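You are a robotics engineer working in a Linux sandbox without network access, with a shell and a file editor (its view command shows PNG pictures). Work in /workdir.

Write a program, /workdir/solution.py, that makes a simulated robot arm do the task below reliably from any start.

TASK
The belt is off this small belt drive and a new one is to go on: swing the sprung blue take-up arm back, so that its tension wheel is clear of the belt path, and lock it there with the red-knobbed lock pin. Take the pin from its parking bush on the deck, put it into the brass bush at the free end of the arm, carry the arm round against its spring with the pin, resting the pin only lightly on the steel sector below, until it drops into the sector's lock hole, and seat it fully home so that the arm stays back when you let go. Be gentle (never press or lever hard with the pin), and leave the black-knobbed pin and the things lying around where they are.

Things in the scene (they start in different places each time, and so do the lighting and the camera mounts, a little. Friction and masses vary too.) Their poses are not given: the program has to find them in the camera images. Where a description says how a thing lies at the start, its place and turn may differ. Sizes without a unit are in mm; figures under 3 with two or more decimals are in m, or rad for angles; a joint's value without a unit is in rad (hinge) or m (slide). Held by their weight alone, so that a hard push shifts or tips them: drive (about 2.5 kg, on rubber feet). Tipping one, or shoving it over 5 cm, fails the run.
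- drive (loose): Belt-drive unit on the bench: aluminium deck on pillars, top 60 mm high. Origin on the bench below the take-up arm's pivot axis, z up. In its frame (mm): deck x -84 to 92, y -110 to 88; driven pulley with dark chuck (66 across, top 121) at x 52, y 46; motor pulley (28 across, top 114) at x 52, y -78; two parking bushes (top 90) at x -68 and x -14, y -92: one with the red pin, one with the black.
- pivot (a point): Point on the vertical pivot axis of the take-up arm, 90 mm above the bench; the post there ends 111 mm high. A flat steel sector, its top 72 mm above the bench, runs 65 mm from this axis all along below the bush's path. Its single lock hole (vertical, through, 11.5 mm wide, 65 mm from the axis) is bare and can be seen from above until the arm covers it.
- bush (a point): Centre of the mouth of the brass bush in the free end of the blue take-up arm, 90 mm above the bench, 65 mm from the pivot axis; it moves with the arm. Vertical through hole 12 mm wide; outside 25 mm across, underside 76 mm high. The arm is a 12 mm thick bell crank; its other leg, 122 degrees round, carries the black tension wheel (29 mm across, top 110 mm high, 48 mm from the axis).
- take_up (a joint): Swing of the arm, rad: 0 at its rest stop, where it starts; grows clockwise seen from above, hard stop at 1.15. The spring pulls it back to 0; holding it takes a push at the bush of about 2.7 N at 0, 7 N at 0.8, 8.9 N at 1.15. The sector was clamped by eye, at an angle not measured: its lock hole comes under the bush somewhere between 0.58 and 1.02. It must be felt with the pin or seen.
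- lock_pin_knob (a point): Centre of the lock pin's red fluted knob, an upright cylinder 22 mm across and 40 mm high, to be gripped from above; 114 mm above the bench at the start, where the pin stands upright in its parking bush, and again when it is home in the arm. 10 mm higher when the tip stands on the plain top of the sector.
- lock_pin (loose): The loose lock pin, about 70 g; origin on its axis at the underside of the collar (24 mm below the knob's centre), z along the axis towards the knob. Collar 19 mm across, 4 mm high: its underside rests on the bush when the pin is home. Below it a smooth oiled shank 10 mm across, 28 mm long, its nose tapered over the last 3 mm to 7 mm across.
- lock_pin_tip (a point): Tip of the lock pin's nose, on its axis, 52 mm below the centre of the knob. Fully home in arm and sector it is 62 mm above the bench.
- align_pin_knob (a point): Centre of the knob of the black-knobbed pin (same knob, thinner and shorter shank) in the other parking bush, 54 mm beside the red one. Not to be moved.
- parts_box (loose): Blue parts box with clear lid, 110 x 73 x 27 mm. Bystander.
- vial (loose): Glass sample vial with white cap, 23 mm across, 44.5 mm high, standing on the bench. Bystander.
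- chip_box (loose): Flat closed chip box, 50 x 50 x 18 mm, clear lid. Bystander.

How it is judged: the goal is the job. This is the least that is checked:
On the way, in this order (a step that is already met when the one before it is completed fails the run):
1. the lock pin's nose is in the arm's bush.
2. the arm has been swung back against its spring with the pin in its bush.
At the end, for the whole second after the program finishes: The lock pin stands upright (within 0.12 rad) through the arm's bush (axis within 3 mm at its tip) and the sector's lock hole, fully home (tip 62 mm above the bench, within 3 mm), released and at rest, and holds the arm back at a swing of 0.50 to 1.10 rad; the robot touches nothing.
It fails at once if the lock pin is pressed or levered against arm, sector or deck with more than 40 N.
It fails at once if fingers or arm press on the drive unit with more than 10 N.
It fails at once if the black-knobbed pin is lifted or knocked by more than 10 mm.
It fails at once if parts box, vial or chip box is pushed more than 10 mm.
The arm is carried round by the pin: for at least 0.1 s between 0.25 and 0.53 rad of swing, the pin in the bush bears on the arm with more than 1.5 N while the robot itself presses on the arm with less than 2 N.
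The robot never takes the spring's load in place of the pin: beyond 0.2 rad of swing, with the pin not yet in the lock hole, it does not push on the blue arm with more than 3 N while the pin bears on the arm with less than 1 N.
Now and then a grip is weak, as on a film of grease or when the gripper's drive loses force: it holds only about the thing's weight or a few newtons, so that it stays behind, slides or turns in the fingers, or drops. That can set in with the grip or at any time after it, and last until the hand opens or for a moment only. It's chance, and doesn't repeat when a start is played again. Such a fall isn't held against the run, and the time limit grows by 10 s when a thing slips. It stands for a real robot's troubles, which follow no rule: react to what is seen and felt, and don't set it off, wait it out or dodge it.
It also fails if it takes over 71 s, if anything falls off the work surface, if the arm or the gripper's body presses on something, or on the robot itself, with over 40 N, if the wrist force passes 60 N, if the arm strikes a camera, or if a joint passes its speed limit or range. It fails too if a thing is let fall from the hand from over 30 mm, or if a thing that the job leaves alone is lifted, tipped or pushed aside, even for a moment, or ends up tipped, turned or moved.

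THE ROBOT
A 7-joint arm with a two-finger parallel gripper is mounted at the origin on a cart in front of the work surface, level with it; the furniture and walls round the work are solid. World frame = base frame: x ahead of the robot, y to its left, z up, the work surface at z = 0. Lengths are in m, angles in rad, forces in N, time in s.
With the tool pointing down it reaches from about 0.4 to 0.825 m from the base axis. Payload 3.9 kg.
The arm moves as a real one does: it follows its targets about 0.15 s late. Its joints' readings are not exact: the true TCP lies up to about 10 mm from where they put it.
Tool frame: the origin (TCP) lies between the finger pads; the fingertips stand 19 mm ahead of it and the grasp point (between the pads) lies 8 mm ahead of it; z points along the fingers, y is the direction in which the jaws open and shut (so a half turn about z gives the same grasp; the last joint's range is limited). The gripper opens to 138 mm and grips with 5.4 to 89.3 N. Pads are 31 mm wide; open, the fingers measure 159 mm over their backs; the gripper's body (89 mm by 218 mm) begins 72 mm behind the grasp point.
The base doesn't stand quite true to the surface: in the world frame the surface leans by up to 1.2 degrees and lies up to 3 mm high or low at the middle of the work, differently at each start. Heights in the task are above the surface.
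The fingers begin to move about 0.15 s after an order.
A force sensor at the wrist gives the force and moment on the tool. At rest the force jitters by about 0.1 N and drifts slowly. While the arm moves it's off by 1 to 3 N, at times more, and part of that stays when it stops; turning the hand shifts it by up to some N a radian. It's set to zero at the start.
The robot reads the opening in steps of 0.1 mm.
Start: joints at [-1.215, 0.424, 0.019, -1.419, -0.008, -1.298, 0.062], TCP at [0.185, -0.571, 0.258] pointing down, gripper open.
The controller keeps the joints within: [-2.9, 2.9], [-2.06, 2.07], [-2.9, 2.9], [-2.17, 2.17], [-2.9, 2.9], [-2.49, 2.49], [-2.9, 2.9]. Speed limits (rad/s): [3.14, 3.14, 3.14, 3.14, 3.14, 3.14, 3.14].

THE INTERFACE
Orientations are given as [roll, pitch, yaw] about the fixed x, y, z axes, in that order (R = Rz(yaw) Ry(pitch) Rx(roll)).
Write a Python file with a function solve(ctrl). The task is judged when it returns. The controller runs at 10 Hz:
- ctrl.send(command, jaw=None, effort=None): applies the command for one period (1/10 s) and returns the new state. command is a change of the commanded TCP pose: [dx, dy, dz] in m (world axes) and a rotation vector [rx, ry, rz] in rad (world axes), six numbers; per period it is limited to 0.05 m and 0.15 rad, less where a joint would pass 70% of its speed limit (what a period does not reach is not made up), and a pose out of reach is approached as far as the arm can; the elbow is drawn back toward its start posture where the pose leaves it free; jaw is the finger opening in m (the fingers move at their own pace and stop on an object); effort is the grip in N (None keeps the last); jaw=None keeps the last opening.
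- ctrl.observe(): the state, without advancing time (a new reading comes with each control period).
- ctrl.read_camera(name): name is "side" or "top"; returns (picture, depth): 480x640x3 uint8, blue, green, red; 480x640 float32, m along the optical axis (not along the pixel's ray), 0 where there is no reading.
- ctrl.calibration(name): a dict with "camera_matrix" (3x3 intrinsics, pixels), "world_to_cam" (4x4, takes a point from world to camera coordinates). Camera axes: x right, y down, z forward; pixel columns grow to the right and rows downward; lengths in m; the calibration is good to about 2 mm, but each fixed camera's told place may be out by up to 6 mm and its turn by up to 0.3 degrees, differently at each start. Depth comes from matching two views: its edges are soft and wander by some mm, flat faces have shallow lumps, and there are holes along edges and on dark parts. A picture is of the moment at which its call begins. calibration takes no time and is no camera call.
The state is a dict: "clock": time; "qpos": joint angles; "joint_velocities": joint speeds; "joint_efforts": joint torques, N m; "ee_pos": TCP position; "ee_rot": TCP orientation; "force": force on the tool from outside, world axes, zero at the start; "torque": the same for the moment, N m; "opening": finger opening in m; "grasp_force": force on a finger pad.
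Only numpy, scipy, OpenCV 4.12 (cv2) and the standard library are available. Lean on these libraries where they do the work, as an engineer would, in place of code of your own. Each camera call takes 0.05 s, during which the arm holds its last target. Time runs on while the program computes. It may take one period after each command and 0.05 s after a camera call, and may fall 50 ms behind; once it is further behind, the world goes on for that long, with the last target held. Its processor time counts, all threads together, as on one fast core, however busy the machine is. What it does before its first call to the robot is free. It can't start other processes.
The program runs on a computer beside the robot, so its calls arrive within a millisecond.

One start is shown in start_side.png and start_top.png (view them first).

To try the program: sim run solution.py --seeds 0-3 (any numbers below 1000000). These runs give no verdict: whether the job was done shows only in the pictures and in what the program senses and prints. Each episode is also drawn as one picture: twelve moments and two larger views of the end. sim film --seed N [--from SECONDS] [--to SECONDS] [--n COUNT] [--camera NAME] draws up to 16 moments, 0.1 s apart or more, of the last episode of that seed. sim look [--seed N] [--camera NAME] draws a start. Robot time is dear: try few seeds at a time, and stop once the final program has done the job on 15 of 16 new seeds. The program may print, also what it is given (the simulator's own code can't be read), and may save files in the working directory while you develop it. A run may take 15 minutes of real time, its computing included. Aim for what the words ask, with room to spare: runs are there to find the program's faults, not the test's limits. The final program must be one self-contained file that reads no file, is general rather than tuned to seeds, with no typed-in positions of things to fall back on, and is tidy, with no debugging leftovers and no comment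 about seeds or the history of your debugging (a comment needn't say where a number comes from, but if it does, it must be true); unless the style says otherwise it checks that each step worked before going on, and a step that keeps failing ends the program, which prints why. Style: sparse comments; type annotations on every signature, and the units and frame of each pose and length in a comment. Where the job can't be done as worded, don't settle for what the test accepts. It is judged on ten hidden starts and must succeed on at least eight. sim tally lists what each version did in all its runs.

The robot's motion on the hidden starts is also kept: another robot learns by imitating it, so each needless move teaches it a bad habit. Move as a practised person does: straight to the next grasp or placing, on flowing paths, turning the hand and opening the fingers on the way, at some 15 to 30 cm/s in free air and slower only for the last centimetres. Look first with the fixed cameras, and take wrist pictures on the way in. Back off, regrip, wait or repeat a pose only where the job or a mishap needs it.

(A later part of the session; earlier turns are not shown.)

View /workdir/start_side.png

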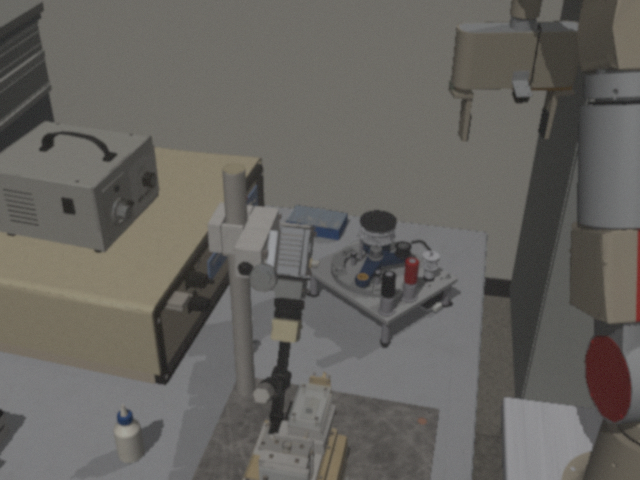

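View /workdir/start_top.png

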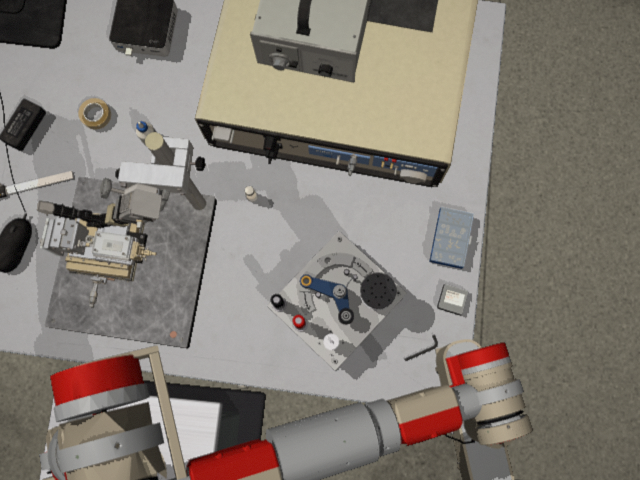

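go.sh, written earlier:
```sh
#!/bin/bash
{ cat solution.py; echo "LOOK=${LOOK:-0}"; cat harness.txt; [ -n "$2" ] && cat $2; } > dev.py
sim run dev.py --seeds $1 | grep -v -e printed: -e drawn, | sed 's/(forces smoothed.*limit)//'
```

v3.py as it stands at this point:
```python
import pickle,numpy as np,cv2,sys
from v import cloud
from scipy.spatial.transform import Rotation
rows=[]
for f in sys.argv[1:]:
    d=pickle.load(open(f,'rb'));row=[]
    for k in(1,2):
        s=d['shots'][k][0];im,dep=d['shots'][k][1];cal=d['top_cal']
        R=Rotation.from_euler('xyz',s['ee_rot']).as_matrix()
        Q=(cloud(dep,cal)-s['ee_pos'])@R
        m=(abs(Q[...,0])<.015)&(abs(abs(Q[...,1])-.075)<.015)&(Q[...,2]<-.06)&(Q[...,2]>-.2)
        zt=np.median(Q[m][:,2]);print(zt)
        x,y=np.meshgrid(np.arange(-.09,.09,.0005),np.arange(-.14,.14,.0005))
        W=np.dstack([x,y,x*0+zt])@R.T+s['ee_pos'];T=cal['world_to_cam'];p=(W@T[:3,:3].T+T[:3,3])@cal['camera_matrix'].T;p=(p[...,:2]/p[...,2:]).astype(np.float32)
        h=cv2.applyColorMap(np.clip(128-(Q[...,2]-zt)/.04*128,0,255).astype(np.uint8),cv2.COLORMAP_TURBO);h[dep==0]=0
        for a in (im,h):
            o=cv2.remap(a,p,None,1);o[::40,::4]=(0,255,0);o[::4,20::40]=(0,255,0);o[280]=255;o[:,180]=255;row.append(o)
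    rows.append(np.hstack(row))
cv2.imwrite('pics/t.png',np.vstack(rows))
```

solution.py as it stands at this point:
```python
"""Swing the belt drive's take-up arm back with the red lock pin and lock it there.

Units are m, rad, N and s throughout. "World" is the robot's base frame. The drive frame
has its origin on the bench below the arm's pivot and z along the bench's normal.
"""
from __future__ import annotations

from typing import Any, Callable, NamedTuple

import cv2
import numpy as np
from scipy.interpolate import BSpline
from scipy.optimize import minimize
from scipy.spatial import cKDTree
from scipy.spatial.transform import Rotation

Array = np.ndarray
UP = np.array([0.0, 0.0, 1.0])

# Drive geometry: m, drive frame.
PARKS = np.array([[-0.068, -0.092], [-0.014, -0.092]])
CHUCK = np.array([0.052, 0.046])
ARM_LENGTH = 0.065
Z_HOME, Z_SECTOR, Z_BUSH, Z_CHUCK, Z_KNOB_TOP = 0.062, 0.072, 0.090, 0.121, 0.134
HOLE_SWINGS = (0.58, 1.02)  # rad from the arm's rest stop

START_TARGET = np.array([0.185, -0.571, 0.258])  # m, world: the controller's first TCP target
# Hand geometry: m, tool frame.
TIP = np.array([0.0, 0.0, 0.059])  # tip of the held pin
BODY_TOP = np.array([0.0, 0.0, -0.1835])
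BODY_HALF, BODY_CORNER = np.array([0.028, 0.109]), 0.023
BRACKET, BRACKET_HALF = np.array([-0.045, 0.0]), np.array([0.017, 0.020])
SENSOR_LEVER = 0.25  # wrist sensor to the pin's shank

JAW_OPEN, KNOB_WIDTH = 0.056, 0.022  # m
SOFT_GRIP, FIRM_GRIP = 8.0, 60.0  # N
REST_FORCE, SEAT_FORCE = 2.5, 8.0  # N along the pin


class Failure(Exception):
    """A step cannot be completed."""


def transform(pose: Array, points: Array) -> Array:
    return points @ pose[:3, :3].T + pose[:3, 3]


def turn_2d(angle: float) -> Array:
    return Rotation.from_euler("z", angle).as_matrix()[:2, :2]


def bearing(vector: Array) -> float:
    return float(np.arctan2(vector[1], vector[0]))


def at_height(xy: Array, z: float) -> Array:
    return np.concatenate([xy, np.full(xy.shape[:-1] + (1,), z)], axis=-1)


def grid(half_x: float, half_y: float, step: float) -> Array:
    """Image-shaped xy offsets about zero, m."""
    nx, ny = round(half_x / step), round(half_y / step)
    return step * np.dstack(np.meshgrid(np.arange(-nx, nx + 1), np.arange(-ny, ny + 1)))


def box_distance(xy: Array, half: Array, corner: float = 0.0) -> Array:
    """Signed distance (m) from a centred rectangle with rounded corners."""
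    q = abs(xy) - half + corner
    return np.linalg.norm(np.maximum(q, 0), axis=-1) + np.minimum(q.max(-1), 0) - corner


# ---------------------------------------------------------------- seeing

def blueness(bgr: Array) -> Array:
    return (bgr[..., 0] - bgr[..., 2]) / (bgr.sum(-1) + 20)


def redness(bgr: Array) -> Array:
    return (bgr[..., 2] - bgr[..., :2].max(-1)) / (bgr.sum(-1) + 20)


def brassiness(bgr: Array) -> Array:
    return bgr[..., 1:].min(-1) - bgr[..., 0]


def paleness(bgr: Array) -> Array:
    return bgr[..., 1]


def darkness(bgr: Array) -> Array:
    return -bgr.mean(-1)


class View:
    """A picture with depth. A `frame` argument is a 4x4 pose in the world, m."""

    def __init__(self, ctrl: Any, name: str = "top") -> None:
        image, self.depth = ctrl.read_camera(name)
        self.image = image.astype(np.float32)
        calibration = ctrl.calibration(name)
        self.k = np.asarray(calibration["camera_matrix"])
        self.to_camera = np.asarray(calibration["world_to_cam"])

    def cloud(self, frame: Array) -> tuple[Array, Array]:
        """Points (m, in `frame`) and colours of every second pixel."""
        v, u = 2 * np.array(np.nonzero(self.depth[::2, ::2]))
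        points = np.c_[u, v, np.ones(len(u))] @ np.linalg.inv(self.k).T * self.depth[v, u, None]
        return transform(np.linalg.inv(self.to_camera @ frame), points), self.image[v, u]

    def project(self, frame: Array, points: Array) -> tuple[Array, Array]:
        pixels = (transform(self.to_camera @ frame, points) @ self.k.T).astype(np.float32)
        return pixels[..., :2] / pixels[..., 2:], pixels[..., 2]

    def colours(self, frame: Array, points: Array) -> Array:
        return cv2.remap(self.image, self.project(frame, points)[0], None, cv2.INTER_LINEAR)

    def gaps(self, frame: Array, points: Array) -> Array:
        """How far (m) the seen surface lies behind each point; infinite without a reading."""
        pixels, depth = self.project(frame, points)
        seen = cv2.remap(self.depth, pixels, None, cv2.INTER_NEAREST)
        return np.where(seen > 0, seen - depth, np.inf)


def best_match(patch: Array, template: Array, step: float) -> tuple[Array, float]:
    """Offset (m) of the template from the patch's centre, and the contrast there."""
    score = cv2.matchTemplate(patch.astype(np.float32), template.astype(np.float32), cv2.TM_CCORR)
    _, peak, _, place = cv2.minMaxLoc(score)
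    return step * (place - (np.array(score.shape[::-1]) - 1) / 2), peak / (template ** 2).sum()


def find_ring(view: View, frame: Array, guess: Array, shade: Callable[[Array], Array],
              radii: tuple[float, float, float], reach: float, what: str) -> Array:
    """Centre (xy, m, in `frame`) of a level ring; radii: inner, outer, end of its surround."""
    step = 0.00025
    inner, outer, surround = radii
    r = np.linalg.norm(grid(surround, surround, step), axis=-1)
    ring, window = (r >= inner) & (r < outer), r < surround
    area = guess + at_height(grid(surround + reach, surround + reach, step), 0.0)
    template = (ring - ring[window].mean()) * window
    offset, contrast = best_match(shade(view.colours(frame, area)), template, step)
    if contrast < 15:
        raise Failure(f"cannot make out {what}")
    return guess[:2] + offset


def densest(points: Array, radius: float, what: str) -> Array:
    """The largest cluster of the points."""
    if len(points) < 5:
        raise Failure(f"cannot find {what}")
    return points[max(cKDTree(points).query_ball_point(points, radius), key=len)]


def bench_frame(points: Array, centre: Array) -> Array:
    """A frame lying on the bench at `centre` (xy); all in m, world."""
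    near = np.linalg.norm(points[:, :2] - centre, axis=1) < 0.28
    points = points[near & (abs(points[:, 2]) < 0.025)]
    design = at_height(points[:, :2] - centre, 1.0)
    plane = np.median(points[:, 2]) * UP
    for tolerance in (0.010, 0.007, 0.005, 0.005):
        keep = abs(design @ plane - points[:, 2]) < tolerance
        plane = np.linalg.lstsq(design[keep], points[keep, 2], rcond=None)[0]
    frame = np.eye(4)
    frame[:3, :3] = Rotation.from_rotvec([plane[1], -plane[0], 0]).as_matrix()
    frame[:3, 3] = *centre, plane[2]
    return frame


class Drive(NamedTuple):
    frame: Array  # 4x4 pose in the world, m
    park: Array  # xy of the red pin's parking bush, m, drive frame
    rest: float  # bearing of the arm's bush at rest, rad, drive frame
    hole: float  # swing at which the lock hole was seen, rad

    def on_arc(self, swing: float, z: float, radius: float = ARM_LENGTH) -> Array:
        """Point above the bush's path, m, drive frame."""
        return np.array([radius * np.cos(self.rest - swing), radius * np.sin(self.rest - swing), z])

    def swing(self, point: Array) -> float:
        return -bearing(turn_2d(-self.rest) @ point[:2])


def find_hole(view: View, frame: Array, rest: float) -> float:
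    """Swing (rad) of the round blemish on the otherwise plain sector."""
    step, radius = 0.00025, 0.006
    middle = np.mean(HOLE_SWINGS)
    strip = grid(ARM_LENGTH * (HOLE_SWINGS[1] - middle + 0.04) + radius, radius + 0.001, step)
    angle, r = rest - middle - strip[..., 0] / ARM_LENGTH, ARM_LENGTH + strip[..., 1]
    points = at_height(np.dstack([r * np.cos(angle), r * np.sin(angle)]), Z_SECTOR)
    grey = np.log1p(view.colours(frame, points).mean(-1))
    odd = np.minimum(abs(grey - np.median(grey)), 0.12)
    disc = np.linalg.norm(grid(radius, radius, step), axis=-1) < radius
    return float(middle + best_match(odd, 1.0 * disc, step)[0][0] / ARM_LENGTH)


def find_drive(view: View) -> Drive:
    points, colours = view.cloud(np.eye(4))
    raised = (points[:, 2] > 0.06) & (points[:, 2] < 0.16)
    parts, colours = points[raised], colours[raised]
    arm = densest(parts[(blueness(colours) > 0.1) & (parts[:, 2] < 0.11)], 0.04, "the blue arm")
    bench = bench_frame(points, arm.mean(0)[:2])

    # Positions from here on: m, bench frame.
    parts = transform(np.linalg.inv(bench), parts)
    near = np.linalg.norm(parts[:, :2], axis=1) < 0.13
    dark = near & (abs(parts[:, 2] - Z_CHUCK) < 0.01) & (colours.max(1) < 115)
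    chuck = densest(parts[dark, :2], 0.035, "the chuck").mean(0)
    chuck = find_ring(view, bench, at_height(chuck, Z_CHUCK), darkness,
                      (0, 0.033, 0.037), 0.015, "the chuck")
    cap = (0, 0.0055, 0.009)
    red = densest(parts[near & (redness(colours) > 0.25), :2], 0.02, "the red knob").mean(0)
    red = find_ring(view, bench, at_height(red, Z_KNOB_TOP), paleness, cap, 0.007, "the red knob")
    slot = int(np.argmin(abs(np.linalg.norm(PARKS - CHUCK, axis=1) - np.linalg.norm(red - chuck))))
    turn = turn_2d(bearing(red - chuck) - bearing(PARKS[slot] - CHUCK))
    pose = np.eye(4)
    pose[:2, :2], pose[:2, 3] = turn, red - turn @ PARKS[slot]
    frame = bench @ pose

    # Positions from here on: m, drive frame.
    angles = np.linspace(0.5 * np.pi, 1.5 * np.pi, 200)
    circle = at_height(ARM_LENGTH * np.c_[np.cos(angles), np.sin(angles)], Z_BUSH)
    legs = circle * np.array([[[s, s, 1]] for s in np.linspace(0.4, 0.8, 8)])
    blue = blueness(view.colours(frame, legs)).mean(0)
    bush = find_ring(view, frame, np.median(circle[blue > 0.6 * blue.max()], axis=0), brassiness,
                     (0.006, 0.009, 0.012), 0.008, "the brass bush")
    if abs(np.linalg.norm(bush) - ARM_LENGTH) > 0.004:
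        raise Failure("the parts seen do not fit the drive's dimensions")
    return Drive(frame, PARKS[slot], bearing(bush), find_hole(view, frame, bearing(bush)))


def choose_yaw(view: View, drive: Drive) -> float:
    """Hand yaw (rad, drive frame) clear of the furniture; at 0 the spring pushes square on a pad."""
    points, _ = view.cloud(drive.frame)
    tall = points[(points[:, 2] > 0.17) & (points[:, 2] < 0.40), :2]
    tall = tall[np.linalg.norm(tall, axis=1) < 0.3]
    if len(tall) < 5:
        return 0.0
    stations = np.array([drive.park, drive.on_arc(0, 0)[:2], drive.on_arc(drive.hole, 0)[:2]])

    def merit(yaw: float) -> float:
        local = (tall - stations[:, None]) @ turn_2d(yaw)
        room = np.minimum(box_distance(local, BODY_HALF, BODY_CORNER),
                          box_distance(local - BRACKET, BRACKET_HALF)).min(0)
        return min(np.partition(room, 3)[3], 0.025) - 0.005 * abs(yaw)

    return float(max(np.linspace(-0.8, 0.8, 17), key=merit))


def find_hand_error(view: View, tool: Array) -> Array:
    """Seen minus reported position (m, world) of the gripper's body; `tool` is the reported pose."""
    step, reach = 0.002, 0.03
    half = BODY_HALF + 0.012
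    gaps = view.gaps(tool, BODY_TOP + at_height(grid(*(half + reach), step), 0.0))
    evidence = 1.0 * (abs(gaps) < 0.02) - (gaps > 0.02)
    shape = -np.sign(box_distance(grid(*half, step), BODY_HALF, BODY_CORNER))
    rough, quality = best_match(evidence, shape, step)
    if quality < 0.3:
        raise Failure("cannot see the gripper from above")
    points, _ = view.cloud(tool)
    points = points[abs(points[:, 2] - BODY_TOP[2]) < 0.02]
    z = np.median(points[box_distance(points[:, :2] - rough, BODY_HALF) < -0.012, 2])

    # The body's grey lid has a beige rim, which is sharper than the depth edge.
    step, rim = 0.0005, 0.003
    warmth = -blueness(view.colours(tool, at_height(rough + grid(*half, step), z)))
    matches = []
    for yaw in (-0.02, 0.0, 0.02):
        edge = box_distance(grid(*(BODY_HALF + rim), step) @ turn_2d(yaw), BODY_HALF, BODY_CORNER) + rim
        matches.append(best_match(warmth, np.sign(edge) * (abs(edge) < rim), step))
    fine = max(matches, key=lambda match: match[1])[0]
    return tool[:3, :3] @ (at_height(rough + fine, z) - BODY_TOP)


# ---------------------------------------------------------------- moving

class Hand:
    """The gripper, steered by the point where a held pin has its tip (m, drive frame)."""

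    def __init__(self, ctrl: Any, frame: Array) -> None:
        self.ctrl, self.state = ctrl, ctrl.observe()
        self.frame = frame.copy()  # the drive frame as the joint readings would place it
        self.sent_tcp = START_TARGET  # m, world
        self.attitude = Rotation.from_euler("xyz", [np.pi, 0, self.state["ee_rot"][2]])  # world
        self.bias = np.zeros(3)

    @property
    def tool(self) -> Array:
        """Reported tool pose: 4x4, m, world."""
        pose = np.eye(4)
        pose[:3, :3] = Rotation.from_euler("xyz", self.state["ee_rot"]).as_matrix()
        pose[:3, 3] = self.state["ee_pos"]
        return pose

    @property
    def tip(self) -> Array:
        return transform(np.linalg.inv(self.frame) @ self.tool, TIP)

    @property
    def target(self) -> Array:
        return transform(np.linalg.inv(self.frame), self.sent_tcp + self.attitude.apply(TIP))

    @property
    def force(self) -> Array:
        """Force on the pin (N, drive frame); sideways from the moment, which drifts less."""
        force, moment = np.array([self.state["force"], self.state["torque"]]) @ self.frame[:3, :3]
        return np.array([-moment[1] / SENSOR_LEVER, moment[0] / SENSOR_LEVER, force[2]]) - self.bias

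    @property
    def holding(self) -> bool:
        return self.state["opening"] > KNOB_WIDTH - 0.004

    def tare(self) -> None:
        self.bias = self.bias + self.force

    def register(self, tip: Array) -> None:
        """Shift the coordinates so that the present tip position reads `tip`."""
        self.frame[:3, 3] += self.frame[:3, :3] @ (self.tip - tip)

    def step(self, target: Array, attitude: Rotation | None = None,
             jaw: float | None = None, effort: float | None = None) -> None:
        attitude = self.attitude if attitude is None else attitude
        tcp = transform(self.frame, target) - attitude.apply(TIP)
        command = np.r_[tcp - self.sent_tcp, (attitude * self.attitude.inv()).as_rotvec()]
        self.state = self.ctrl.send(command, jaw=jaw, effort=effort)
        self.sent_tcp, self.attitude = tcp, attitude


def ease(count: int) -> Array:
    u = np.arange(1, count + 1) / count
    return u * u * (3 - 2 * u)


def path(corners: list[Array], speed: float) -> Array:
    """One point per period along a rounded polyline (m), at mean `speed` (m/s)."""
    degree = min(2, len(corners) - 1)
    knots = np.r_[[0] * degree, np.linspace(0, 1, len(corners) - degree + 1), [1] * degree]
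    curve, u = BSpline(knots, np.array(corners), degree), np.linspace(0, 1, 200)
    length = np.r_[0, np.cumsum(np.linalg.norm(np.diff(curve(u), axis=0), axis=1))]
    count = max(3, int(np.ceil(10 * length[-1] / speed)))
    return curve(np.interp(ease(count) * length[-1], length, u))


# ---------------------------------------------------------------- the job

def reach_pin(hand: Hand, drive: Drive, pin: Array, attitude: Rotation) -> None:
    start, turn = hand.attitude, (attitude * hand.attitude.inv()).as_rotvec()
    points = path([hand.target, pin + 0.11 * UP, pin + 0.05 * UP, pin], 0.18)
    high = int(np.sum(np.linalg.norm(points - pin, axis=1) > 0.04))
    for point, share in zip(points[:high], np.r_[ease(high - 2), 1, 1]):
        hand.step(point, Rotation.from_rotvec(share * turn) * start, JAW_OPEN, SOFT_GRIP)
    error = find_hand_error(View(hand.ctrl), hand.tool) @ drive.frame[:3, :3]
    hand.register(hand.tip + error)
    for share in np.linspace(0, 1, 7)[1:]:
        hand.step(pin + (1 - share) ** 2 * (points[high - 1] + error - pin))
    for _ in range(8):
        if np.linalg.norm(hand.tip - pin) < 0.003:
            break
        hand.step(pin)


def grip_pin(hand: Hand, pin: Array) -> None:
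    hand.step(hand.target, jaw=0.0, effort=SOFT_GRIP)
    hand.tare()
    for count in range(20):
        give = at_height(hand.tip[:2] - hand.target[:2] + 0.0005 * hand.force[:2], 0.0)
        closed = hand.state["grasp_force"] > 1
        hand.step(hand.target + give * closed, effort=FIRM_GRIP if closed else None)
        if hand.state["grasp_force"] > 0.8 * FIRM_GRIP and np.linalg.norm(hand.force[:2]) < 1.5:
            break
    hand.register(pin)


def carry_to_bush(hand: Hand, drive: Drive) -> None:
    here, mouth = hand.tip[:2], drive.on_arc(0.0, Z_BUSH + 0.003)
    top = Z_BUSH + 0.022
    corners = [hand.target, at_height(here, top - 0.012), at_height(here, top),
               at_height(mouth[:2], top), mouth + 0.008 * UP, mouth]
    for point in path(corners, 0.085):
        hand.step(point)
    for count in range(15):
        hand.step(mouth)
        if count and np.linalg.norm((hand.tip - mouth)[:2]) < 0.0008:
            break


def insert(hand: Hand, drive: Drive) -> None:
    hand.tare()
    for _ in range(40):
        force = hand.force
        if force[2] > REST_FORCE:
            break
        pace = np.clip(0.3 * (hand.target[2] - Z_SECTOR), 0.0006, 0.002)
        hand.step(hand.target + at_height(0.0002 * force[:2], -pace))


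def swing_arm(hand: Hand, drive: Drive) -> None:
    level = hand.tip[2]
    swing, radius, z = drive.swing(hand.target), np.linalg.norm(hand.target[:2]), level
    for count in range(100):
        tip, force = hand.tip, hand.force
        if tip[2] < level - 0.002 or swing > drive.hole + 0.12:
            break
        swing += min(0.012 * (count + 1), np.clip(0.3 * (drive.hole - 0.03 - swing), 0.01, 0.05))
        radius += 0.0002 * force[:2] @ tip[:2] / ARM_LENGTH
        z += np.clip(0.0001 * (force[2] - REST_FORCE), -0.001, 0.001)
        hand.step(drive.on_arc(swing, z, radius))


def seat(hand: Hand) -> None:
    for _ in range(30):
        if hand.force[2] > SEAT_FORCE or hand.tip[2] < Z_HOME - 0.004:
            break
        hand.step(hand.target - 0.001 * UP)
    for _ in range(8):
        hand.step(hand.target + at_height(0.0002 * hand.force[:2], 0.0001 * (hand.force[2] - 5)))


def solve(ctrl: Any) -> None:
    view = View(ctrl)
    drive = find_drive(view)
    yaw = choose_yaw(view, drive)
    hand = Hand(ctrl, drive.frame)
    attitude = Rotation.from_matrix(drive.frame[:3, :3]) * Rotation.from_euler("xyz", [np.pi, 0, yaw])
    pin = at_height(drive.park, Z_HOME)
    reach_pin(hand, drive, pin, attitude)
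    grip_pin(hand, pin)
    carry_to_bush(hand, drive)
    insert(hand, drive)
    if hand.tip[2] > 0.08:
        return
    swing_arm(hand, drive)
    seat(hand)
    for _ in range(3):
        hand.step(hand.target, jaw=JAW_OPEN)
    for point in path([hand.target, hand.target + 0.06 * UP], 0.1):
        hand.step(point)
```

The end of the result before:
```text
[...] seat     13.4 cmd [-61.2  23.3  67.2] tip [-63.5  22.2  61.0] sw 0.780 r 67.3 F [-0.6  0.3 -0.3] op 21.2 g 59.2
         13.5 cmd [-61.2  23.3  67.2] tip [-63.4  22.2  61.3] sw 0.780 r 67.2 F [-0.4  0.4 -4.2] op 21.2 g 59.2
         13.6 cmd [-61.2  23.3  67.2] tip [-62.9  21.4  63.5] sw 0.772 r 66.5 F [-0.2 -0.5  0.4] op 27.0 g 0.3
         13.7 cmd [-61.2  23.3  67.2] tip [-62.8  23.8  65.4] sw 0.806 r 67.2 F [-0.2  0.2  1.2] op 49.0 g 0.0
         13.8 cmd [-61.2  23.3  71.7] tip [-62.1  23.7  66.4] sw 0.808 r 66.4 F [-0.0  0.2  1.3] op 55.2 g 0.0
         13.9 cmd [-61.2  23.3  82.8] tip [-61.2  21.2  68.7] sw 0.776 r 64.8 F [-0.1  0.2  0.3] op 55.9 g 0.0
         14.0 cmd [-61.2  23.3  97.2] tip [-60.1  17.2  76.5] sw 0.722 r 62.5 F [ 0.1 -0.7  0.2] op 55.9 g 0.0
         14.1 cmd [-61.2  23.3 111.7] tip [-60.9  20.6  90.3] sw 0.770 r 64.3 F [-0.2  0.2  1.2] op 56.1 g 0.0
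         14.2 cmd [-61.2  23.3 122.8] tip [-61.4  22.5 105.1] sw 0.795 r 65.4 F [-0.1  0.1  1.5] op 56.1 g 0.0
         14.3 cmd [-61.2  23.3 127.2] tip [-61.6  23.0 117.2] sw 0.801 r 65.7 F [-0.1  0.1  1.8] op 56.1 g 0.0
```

```bash
cd /workdir; cat > ends.py <<'E'
import pickle,numpy as np,cv2,sys
T=[]
for n in sys.argv[1:]:
    d=pickle.load(open(f'data/run_{n}.pkl','rb'));col=[]
    for c,k in(('top',-1),('side',-2)):
        im=d['shots'][k][2][0];cal=d[c+'_cal'];p=d['d'][0]@[-.02,-.01,.09,1]
        q=cal['camera_matrix']@(cal['world_to_cam']@p)[:3];u,v=(q[:2]/q[2]).astype(int)
        o=cv2.convertScaleAbs(cv2.resize(im[v-70:v+70,u-70:u+70],(330,330),interpolation=cv2.INTER_CUBIC),alpha=1.25);cv2.putText(o,n,(3,16),0,.6,(0,255,0),2);col.append(o)
    T.append(np.vstack(col))
while len(T)>6 and len(T)%6:T.append(T[0]*0)
cv2.imwrite('pics/t.png',np.vstack([np.hstack(T[i:i+6]) for i in range(0,len(T),6)]))
E
python3 ends.py 1826 8331; tail -16 data/log_1826.txt
```

View /workdir/pics/t.png

```text
seat     12.1 cmd [-52.2  29.6  67.1] tip [-56.8  32.5  66.8] sw 0.955 r 65.4 F [-4.1 -7.7  2.9] op 21.1 g 60.1
seat     12.2 cmd [-53.0  28.1  66.9] tip [-57.2  32.0  65.2] sw 0.946 r 65.6 F [-3.3 -5.9  2.4] op 21.1 g 60.0
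seat     12.3 cmd [-53.6  26.9  66.7] tip [-57.9  30.8  64.3] sw 0.924 r 65.6 F [-2.4 -5.2  2.1] op 21.1 g 60.0
seat     12.4 cmd [-54.1  25.8  66.4] tip [-58.1  30.7  64.3] sw 0.921 r 65.7 F [-1.2 -4.0  2.4] op 21.1 g 60.0
seat     12.5 cmd [-54.4  25.0  66.1] tip [-58.2  30.6  64.3] sw 0.919 r 65.7 F [-1.2 -2.3  1.4] op 21.1 g 60.0
seat     12.6 cmd [-54.6  24.6  65.8] tip [-58.2  30.4  64.4] sw 0.916 r 65.7 F [-1.1  0.6 -1.5] op 21.1 g 60.0
         12.7 cmd [-54.6  24.6  65.8] tip [-58.2  30.4  64.4] sw 0.916 r 65.6 F [-1.9  0.6 -1.7] op 21.1 g 60.0
         12.8 cmd [-54.6  24.6  65.8] tip [-56.6  29.2  65.0] sw 0.911 r 63.7 F [-0.2  0.4  0.0] op 26.9 g 0.0
         12.9 cmd [-54.6  24.6  65.8] tip [-53.5  25.9  65.8] sw 0.886 r 59.5 F [0.2 0.4 0.3] op 48.9 g 0.0
         13.0 cmd [-54.6  24.6  69.1] tip [-53.6  25.0  66.0] sw 0.871 r 59.2 F [ 0.1  0.5 -0.1] op 55.2 g 0.0
         13.1 cmd [-54.6  24.6  77.7] tip [-54.4  23.5  67.6] sw 0.842 r 59.3 F [-0.2  0.5 -0.4] op 55.9 g 0.0
         13.2 cmd [-54.6  24.6  89.4] tip [-53.8  19.8  72.2] sw 0.788 r 57.3 F [ 0.2  0.4 -1.6] op 55.9 g 0.0
         13.3 cmd [-54.6  24.6 102.2] tip [-54.7  20.5  82.7] sw 0.793 r 58.4 F [-0.1  0.5 -0.2] op 56.1 g 0.0
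         13.4 cmd [-54.6  24.6 113.9] tip [-54.9  23.0  95.8] sw 0.831 r 59.5 F [ 0.1  0.5 -0.1] op 56.1 g 0.0
         13.5 cmd [-54.6  24.6 122.4] tip [-55.2  23.8 108.1] sw 0.842 r 60.1 F [0.0 0.4 0.7] op 56.1 g 0.0
         13.6 cmd [-54.6  24.6 125.8] tip [-54.6  24.3 117.7] sw 0.853 r 59.8 F [-0.0  0.4  0.4] op 56.1 g 0.0
```

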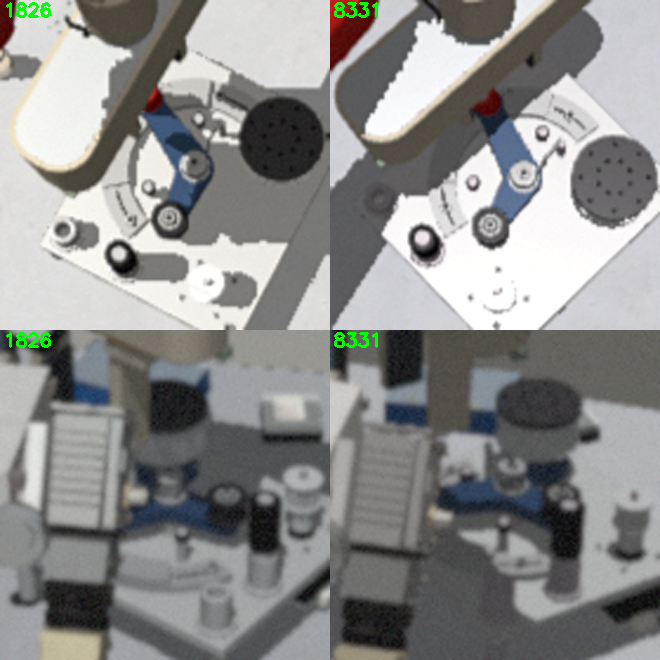

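```bash
cd /workdir; python3 - <<'E'
s=open('solution.py').read()
s=s[:s.index('# ---------------------------------------------------------------- the job')]
s=s.replace("from scipy.optimize import minimize\n","")
s=s.replace("points[:, 2] > 0.17)","points[:, 2] > 0.175)")
s=s.replace('''SOFT_GRIP, FIRM_GRIP = 8.0, 60.0  # N
REST_FORCE, SEAT_FORCE = 2.5, 8.0  # N along the pin
''','''SOFT_GRIP, FIRM_GRIP = 8.0, 45.0  # N
TOUCH_FORCE, SEAT_FORCE = 3.0, 8.0  # N along the pin
Z_FLOOR = Z_HOME - 0.006  # lowest tip height (m) that keeps the fingers off the arm
ATTEMPTS = 4
''')
s=s.replace('''# rad from the arm's rest stop
''','''# rad from the arm's rest stop
WHEEL_REACH, WHEEL_ANGLE, Z_WHEEL = 0.048, np.radians(122), 0.110
SPRING_PRELOAD, SPRING_RATE = 2.7, 5.4  # N and N/rad at the bush
''')
s=s.replace('''    """A step cannot be completed."""
''','''    """The job cannot be completed."""


class Setback(Exception):
    """A step went wrong and the pin has to be found again."""
''')
s=s.replace('''    def on_arc(self, swing: float, z: float, radius: float = ARM_LENGTH) -> Array:
        """Point above the bush's path, m, drive frame."""
        return np.array([radius * np.cos(self.rest - swing), radius * np.sin(self.rest - swing), z])
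''','''    def on_arc(self, swing: float, z: float) -> Array:
        """Point above the bush's path, m, drive frame."""
        return at_height(ARM_LENGTH * turn_2d(self.rest - swing)[:, 0], z)

    def ahead(self, swing: float) -> Array:
        """Unit vector of growing swing, drive frame."""
        return at_height(-turn_2d(self.rest - swing)[:, 1], 0.0)
''')
s=s.replace('''        self.bias = np.zeros(3)
''','''        self.bias, self.last_force = np.zeros(3), np.zeros(3)
''')
s=s.replace('''    def tare(self) -> None:
        self.bias = self.bias + self.force
''','''    @property
    def firm(self) -> bool:
        return (abs(self.state["opening"] - KNOB_WIDTH) < 0.003
                and self.state["grasp_force"] > 0.5 * FIRM_GRIP)

    def tare(self) -> None:
        self.bias, self.last_force = self.bias + self.force, np.zeros(3)
''')
s=s.replace('''        self.state = self.ctrl.send(command, jaw=jaw, effort=effort)
        self.sent_tcp, self.attitude = tcp, attitude
''','''        self.last_force = self.force
        self.state = self.ctrl.send(command, jaw=jaw, effort=effort)
        self.sent_tcp, self.attitude = tcp, attitude

    def give(self, wanted: Array) -> Array:
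        """The move (m) for one period that brings the force on the pin towards `wanted` (N)."""
        force = self.force
        move = [0.0002, 0.0002, 0.00013] * (force - wanted) + 0.0002 * (force - self.last_force)
        return np.clip(move, -0.002, 0.002)

    def nudge(self, move: Array) -> None:
        self.step(self.target + move)

    def settle(self, tolerance: float) -> None:
        """Hold the target until the tip stays within `tolerance` (m) of it sideways."""
        was_there = False
        for _ in range(12):
            error = self.tip - self.target
            there = np.linalg.norm(error[:2]) < tolerance and abs(error[2]) < 3 * tolerance
            if there and was_there:
                return
            was_there = there
            self.step(self.target)

    def glide(self, corners: list[Array], speed: float) -> None:
        for point in path([self.target, *corners], speed):
            self.step(point)

    def open(self) -> None:
        for _ in range(10):
            self.step(self.target, jaw=JAW_OPEN)
            if self.state["opening"] > JAW_OPEN - 0.012:
                return
        raise Failure("the fingers do not open")
''')
s+='''# ---------------------------------------------------------------- the job
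# A `pin` argument is where the standing pin has its tip: m, drive frame.

def spring_force(drive: Drive, swing: float) -> Array:
    """Push of the arm on the pin: N, drive frame."""
    return -(SPRING_PRELOAD + SPRING_RATE * swing) * drive.ahead(swing)


def reach_pin(hand: Hand, pin: Array, attitude: Rotation) -> None:
    """Sweep down round the knob, correcting the hand's position from a picture on the way."""
    start, turn = hand.attitude, (attitude * hand.attitude.inv()).as_rotvec()
    points = path([hand.target, pin + 0.11 * UP, pin + 0.04 * UP, pin], 0.18)
    points = points[np.linalg.norm(points - pin, axis=1) > 0.04]
    for point, share in zip(points, np.r_[ease(len(points) - 2), 1, 1]):
        hand.step(point, Rotation.from_rotvec(share * turn) * start, JAW_OPEN, SOFT_GRIP)
    hand.register(hand.tip + find_hand_error(View(hand.ctrl), hand.tool) @ hand.frame[:3, :3])
    remaining = hand.target - pin
    for share in np.linspace(1, 0, 7)[1:]:
        hand.step(pin + remaining * share ** np.array([4, 4, 2]))
    hand.settle(0.003)


def grip_pin(hand: Hand) -> None:
    """Close softly, let the knob centre the hand, then grip firmly."""
    for _ in range(ATTEMPTS):
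        for _ in range(2):
            hand.step(hand.target, jaw=0.0, effort=SOFT_GRIP)
        hand.tare()
        for _ in range(15):
            if hand.state["opening"] < KNOB_WIDTH + 0.001 and np.linalg.norm(hand.force[:2]) < 2.0:
                break
            hand.nudge(hand.give(np.zeros(3)) * [1, 1, 0])
        for _ in range(4):
            hand.step(hand.target, effort=FIRM_GRIP)
            if hand.firm:
                return
        if not hand.holding:
            raise Setback("the fingers missed the knob")
        hand.open()
    raise Failure("the grip on the knob stays weak")


def regrip(hand: Hand, pin: Array) -> None:
    hand.open()
    hand.glide([pin], 0.06)
    hand.settle(0.002)
    grip_pin(hand)


def carry_to_bush(hand: Hand, drive: Drive, pin: Array) -> None:
    """Draw the pin from its parking bush and bring it just above the arm's bush."""
    hover, top = drive.on_arc(0.0, Z_BUSH + 0.006), Z_BUSH + 0.032
    corners = [at_height(pin[:2], top - 0.012), at_height(pin[:2], top),
               at_height(hover[:2], top), hover + 0.008 * UP, hover]
    for _ in range(ATTEMPTS):
        hand.register(pin)
        for point in path([hand.target, *corners], 0.09):
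            hand.step(point)
            if not hand.holding or np.linalg.norm(hand.force) > 8.0:
                break
        if hand.holding and np.linalg.norm((hand.tip - hover)[:2]) < 0.008:
            return
        if np.linalg.norm((hand.tip - pin)[:2]) > 0.008:
            raise Setback("the pin slipped on the way to the arm")
        regrip(hand, pin)
    raise Failure("the pin keeps staying behind in its parking bush")


def feel_for_mouth(hand: Hand) -> bool:
    """Spiral with the nose; True if it sinks, False if the bush already surrounds the shank."""
    height, offset = hand.tip[2], np.zeros(2)
    for count in range(1, 70):
        previous, offset = offset, (0.002 + 0.0001 * count) * turn_2d(0.35 * count)[:, 0]
        hand.nudge(at_height(offset - previous, hand.give(TOUCH_FORCE * UP)[2]))
        if hand.tip[2] < height - 0.002:
            return True
        if np.linalg.norm(hand.force[:2]) > 2.0 + 0.5 * abs(hand.force[2]):
            return False
        if not hand.holding:
            break
    raise Setback("the pin's nose did not find the arm's bush")


def insert(hand: Hand) -> None:
    """Lower the pin through the arm's bush until it is at or just above the sector."""
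    if hand.force[2] < TOUCH_FORCE:
        hand.settle(0.0012)
    if np.linalg.norm(hand.force) < TOUCH_FORCE:
        hand.tare()
    for _ in range(60):
        if not hand.holding:
            raise Setback("the pin slipped out above the arm's bush")
        if hand.tip[2] < Z_SECTOR + 0.0055:
            return
        move = hand.give(TOUCH_FORCE * UP)
        if min(hand.force[2], hand.last_force[2]) > TOUCH_FORCE:
            if hand.tip[2] < Z_BUSH - 0.006 or not feel_for_mouth(hand):
                return
        elif hand.force[2] > TOUCH_FORCE:
            hand.nudge(move)
        else:
            pace = np.clip(0.2 * (hand.tip[2] - Z_SECTOR - 0.003), 0.0008, 0.002)
            hand.nudge(at_height(move[:2], -pace))
    raise Setback("the pin does not go down the arm's bush")


def swing_arm(hand: Hand, drive: Drive, slow_from: float) -> float | None:
    """Carry the arm round until the nose drops; the tip height (m) it dropped from, or None."""
    level = hand.tip[2]
    for count in range(1, 120):
        tip, swing = hand.tip, drive.swing(hand.tip)
        load = -hand.force @ drive.ahead(swing)
        snagged = load > SPRING_PRELOAD + SPRING_RATE * swing + 7.0
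        if swing > HOLE_SWINGS[0] - 0.12:
            if snagged or tip[2] < level - 0.0012:
                return level
            level = max(tip[2], level - 0.00005) if swing > slow_from - 0.06 else tip[2]
        else:
            level = tip[2]
        sliding = tip[2] < Z_SECTOR - 0.005 or abs(hand.state["opening"] - KNOB_WIDTH) > 0.004
        if sliding or snagged or swing > HOLE_SWINGS[1] + 0.08 or (swing > 0.25 and load < 1.0):
            return None
        pace = min(0.015 * count, np.clip(0.22 * (slow_from - swing), 0.01, 0.05))
        ahead = drive.ahead(swing + 2 * pace)
        # Friction in the bush takes a part of the downward push that grows with the load.
        move = hand.give((1.5 + 0.45 * max(load, 0.0)) * UP)
        outward = np.cross(UP, drive.ahead(swing))
        hand.nudge(pace * ARM_LENGTH * ahead + (move @ outward) * outward + move[2] * UP)
    return None


def seat(hand: Hand, drive: Drive, home: float) -> bool:
    """Bearing the spring, press the pin down; True if it stops firmly at or below `home` (m)."""
    wanted = spring_force(drive, drive.swing(hand.tip)) + SEAT_FORCE * UP
    stalled = 0
    for _ in range(60):
        height = hand.tip[2]
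        hand.nudge(hand.give(wanted))
        stopped = hand.force[2] > 0.8 * SEAT_FORCE and height - hand.tip[2] < 0.0002
        stalled = stalled + 1 if stopped else 0
        if stalled >= 3 and hand.tip[2] < home:
            return True
        if stalled >= 10 or hand.tip[2] < Z_FLOOR or abs(hand.state["opening"] - KNOB_WIDTH) > 0.004:
            break
    return False


def unload(hand: Hand, drive: Drive) -> bool:
    """Yield to the spring; True if the lock hole takes over its load."""
    start = drive.swing(hand.tip)
    for _ in range(30):
        hand.nudge(hand.give(1.0 * UP * (hand.tip[2] > Z_FLOOR)))
        if drive.swing(hand.tip) < start - 0.15:
            break
        if np.linalg.norm(hand.force[:2]) < 2.0 and hand.force[2] < SEAT_FORCE:
            return True
    return False


def swing_back(hand: Hand, drive: Drive) -> None:
    """Ease the arm back to its rest stop with the pin."""
    for _ in range(60):
        swing = drive.swing(hand.tip)
        if swing < 0.04:
            return
        pace = np.clip(0.25 * swing, 0.02, 0.06)
        move, outward = hand.give(np.zeros(3)), np.cross(UP, drive.ahead(swing))
        hand.nudge(-pace * ARM_LENGTH * drive.ahead(swing - 2 * pace)
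                   + (move @ outward) * outward + move[2] * UP)
        if np.linalg.norm(hand.force) > 20.0:
            break
    raise Failure("the arm does not swing back to its rest stop")


def lock_arm(hand: Hand, drive: Drive) -> None:
    """From the pin held in the resting arm's bush to the pin home and holding the arm."""
    standing, slow_from = drive.on_arc(0.0, Z_SECTOR), drive.hole - 0.05
    if not hand.firm or hand.tip[2] > Z_SECTOR + 0.008:
        regrip(hand, standing)
    for attempt in range(ATTEMPTS):
        level = swing_arm(hand, drive, slow_from)
        if level is not None:
            home = level - (Z_SECTOR - Z_HOME) + 0.002
            for _ in range(ATTEMPTS):
                seated = seat(hand, drive, home)
                if not unload(hand, drive):
                    break
                if seated:
                    return
                regrip(hand, drive.on_arc(drive.swing(hand.tip), Z_SECTOR - 0.002))
                home = Z_SECTOR
            else:
                raise Failure("the pin is in the lock hole but does not go home")
        if not hand.holding:
            raise Setback("the pin slipped out during the swing")
        if attempt or drive.swing(hand.tip) > HOLE_SWINGS[1] + 0.05:
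            slow_from = HOLE_SWINGS[0] - 0.05
        swing_back(hand, drive)
        regrip(hand, standing)
    raise Failure("the pin does not drop into the lock hole")


def release(hand: Hand, drive: Drive) -> None:
    """Let go, rise clear and check that the arm stays back."""
    above = hand.tip + 0.07 * UP
    hand.open()
    hand.glide([above], 0.12)
    if find_swing(View(hand.ctrl), drive) < HOLE_SWINGS[0] - 0.1:
        raise Setback("the arm did not stay back")


def look_for_pin(hand: Hand, drive: Drive, lookout: Array) -> Array:
    """Clear the camera's view by going to `lookout` (m, drive frame) and find the pin."""
    hand.open()
    hand.glide([hand.target + 0.06 * UP, at_height(hand.target[:2], lookout[2]), lookout], 0.2)
    return find_pin(View(hand.ctrl), drive)


def fit_lock_pin(ctrl: Any) -> None:
    view = View(ctrl)
    drive = find_drive(view)
    attitude = (Rotation.from_matrix(drive.frame[:3, :3])
                * Rotation.from_euler("xyz", [np.pi, 0, choose_yaw(view, drive)]))
    hand = Hand(ctrl, drive.frame)
    lookout, pin = hand.target, at_height(drive.park, Z_HOME)
    for attempt in range(ATTEMPTS):
        if attempt:
            pin = look_for_pin(hand, drive, lookout)
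        try:
            reach_pin(hand, pin, attitude)
            grip_pin(hand)
            if pin[2] < Z_SECTOR:
                carry_to_bush(hand, drive, pin)
                insert(hand)
            lock_arm(hand, drive)
            release(hand, drive)
            return
        except Setback as setback:
            print(f"Setback: {setback}")
    raise Failure("too many setbacks")


def solve(ctrl: Any) -> None:
    try:
        fit_lock_pin(ctrl)
        print("The take-up arm is locked back.")
    except Failure as failure:
        print(f"Stopped: {failure}")
'''
s=s.replace('''def choose_yaw(''','''def find_swing(view: View, drive: Drive) -> float:
    """Swing of the arm (rad), from the black tyre and pale hub of its tension wheel."""
    swings, around = np.arange(-0.1, 1.2, 0.01), np.linspace(0, 2 * np.pi, 24, endpoint=False)
    angles = drive.rest + WHEEL_ANGLE - swings
    centres = WHEEL_REACH * np.c_[np.cos(angles), np.sin(angles)][:, None]
    circle = np.c_[np.cos(around), np.sin(around)]
    hub, tyre = (np.log1p(paleness(view.colours(drive.frame, at_height(centres + r * circle, Z_WHEEL))))
                 for r in (0.005, 0.012))
    return float(swings[np.argmax((hub - 2 * tyre).mean(1))])


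def find_pin(view: View, drive: Drive) -> Array:
    """Tip (m, drive frame) of the red pin, standing in its parking bush or in the resting arm."""
    points, colours = view.cloud(drive.frame)
    knob = points[(redness(colours) > 0.25) & (abs(points[:, 2] - Z_KNOB_TOP) < 0.025)]
    for tip in (at_height(drive.park, Z_HOME), drive.on_arc(0.0, Z_SECTOR)):
        if np.sum(np.linalg.norm(knob[:, :2] - tip[:2], axis=1) < 0.018) >= 8:
            return tip
    raise Failure("the pin has fallen over and cannot be gripped upright")


def choose_yaw(''')
open('solution.py','w').write(s)
E
sed -i 's/find_pin look/find_swing feel_for_mouth find_pin look/' harness.txt
./go.sh 0-3
```

```text
seed 0: ran (15.12 s, 0.07 s of it while the program computed)
  peaks : {'wrist_N': 14.15, 'joint_speed': 0.48}
    drive [ 484.5 -382.0    3.9] yaw -154 park -14 rest 205.3 hole 0.673 cpu 0.065
      choose_yaw 0.0 cpu 0.012
     handerr [2.1 5.4 1.5] cpu 0.041
     reach_pin      t 3.1 tip [-15.4 -92.6  62.8] sw -0.965 r 93.9 Fxy 1.2 Fz -1.0..1.5 op 56.1 
     grip_pin       t 3.6 tip [-15.0 -92.6  61.4] sw -0.970 r 93.8 Fxy 1.2 Fz -0.3..2.2 op 21.2 
     carry_to_bush  t 5.4 tip [-62.4 -23.1 102.5] sw 0.087 r 66.6 Fxy 2.7 Fz -2.9..3.3 op 21.2 
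     insert         t 6.9 tip [-59.4 -28.2  76.7] sw -0.003 r 65.7 Fxy 0.5 Fz -1.1..0.6 op 21.2 
     swing_arm      t 9.0 tip [-65.4  12.5  70.1] sw 0.630 r 66.5 Fxy 7.2 Fz -1.0..3.7 op 21.2 0.07129715061444195
     seat           t 11.2 tip [-65.1  14.1  61.4] sw 0.655 r 66.6 Fxy 8.4 Fz 1.9..9.7 op 21.2 True
     unload         t 12.7 tip [-65.1  11.7  61.7] sw 0.619 r 66.1 Fxy 7.1 Fz -3.8..12.6 op 21.2 True
      find_swing 0.5999999999999996 cpu 0.000
     release        t 13.7 tip [-66.0  12.2 121.8] sw 0.623 r 67.1 Fxy 0.2 Fz -2.0..7.1 op 56.1 
    The take-up arm is locked back.
    log 2682
seed 1: ran (16.92 s, 0.07 s of it while the program computed)
  peaks : {'wrist_N': 14.52, 'joint_speed': 0.31}
    drive [ 492.3 -279.0    0.4] yaw -112 park -14 rest 205.6 hole 0.896 cpu 0.076
      choose_yaw 0.0 cpu 0.028
     handerr [12.1 -5.3 -0.6] cpu 0.033
     reach_pin      t 3.2 tip [-13.6 -91.9  62.7] sw -0.978 r 92.9 Fxy 0.8 Fz -1.0..1.3 op 56.1 
     grip_pin       t 3.7 tip [-14.0 -92.3  61.4] sw -0.974 r 93.4 Fxy 0.4 Fz -0.1..2.2 op 21.2 
     carry_to_bush  t 5.5 tip [-62.3 -21.4 101.7] sw 0.116 r 65.9 Fxy 2.4 Fz -4.0..2.5 op 21.2 
     insert         t 7.4 tip [-58.9 -27.9  76.7] sw 0.004 r 65.2 Fxy 0.1 Fz -1.3..0.3 op 21.2 
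     swing_arm      t 10.2 tip [-60.6  26.8  69.5] sw 0.863 r 66.3 Fxy 9.0 Fz -0.9..5.4 op 21.2 0.07068595469795586
     seat           t 12.5 tip [-59.4  28.5  61.0] sw 0.894 r 65.9 Fxy 9.7 Fz 2.6..9.1 op 21.2 True
     unload         t 14.6 tip [-60.1  26.2  61.1] sw 0.857 r 65.5 Fxy 8.3 Fz -3.3..13.4 op 21.2 True
      find_swing 0.8299999999999995 cpu 0.000
     release        t 15.5 tip [-58.4  26.9 117.3] sw 0.877 r 64.3 Fxy 1.4 Fz -0.9..2.7 op 56.1 
    The take-up arm is locked back.
    log 1595
seed 2: ran (15.12 s, 0.07 s of it while the program computed)
  peaks : {'wrist_N': 14.23, 'joint_speed': 0.35}
    drive [ 452.8 -315.8    1.5] yaw -119 park -68 rest 204.9 hole 0.942 cpu 0.082
      choose_yaw 0.0 cpu 0.016
     handerr [2.6 3.9 0.6] cpu 0.037
     reach_pin      t 3.2 tip [-68.1 -91.9  62.9] sw -0.498 r 114.4 Fxy 0.8 Fz -1.7..1.4 op 56.1 
     grip_pin       t 3.7 tip [-68.2 -92.6  61.4] sw -0.501 r 115.0 Fxy 0.3 Fz -0.0..2.5 op 21.2 
     carry_to_bush  t 5.3 tip [-59.3 -22.6 102.4] sw 0.071 r 63.5 Fxy 1.5 Fz -2.3..2.7 op 21.2 
     insert         t 6.8 tip [-59.3 -27.5  76.7] sw 0.000 r 65.4 Fxy 0.3 Fz -1.5..0.4 op 21.2 
     swing_arm      t 9.9 tip [-57.7  32.4  69.5] sw 0.947 r 66.1 Fxy 9.9 Fz -1.5..6.5 op 21.3 0.07088578995839802
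     seat           t 12.3 tip [-57.1  33.2  61.3] sw 0.961 r 66.0 Fxy 11.0 Fz 2.6..9.6 op 21.3 True
     unload         t 12.8 tip [-58.4  31.2  61.4] sw 0.925 r 66.2 Fxy 9.0 Fz 1.1..12.7 op 21.2 True
      find_swing 0.8899999999999996 cpu 0.000
     release        t 13.7 tip [-55.5  28.7 118.3] sw 0.912 r 62.5 Fxy 2.0 Fz -0.1..1.4 op 56.1 
    The take-up arm is locked back.
    log 1826
seed 3: ran (15.62 s, 0.07 s of it while the program computed)
  peaks : {'wrist_N': 14.49, 'joint_speed': 0.42}
    drive [ 438.1 -369.9   -0.2] yaw -137 park -68 rest 205.4 hole 0.831 cpu 0.076
      choose_yaw 0.0 cpu 0.012
     handerr [8.1 4.9 1.1] cpu 0.039
     reach_pin      t 3.1 tip [-69.0 -92.2  62.6] sw -0.485 r 115.2 Fxy 0.9 Fz -1.8..1.2 op 56.1 
     grip_pin       t 3.6 tip [-68.9 -92.7  61.4] sw -0.488 r 115.5 Fxy 1.2 Fz -0.2..0.5 op 21.4 
     carry_to_bush  t 5.2 tip [-60.4 -23.1 102.3] sw 0.078 r 64.7 Fxy 1.7 Fz -1.9..1.3 op 21.4 
     insert         t 6.7 tip [-59.2 -28.0  76.7] sw 0.001 r 65.5 Fxy 0.3 Fz -1.7..0.5 op 21.4 
     swing_arm      t 9.3 tip [-62.5  23.7  69.1] sw 0.806 r 66.8 Fxy 8.1 Fz -0.8..5.0 op 21.4 0.07039676799217384
     seat           t 11.7 tip [-62.0  24.5  60.7] sw 0.819 r 66.7 Fxy 10.0 Fz 2.6..9.8 op 21.4 True
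     unload         t 13.3 tip [-62.8  21.8  60.8] sw 0.778 r 66.4 Fxy 8.2 Fz -4.5..12.5 op 21.3 True
      find_swing 0.7299999999999996 cpu 0.000
     release        t 14.2 tip [-64.4  22.9 116.1] sw 0.785 r 68.3 Fxy 1.6 Fz -1.2..5.5 op 56.1 
    The take-up arm is locked back.
    log 8331
4 run
```

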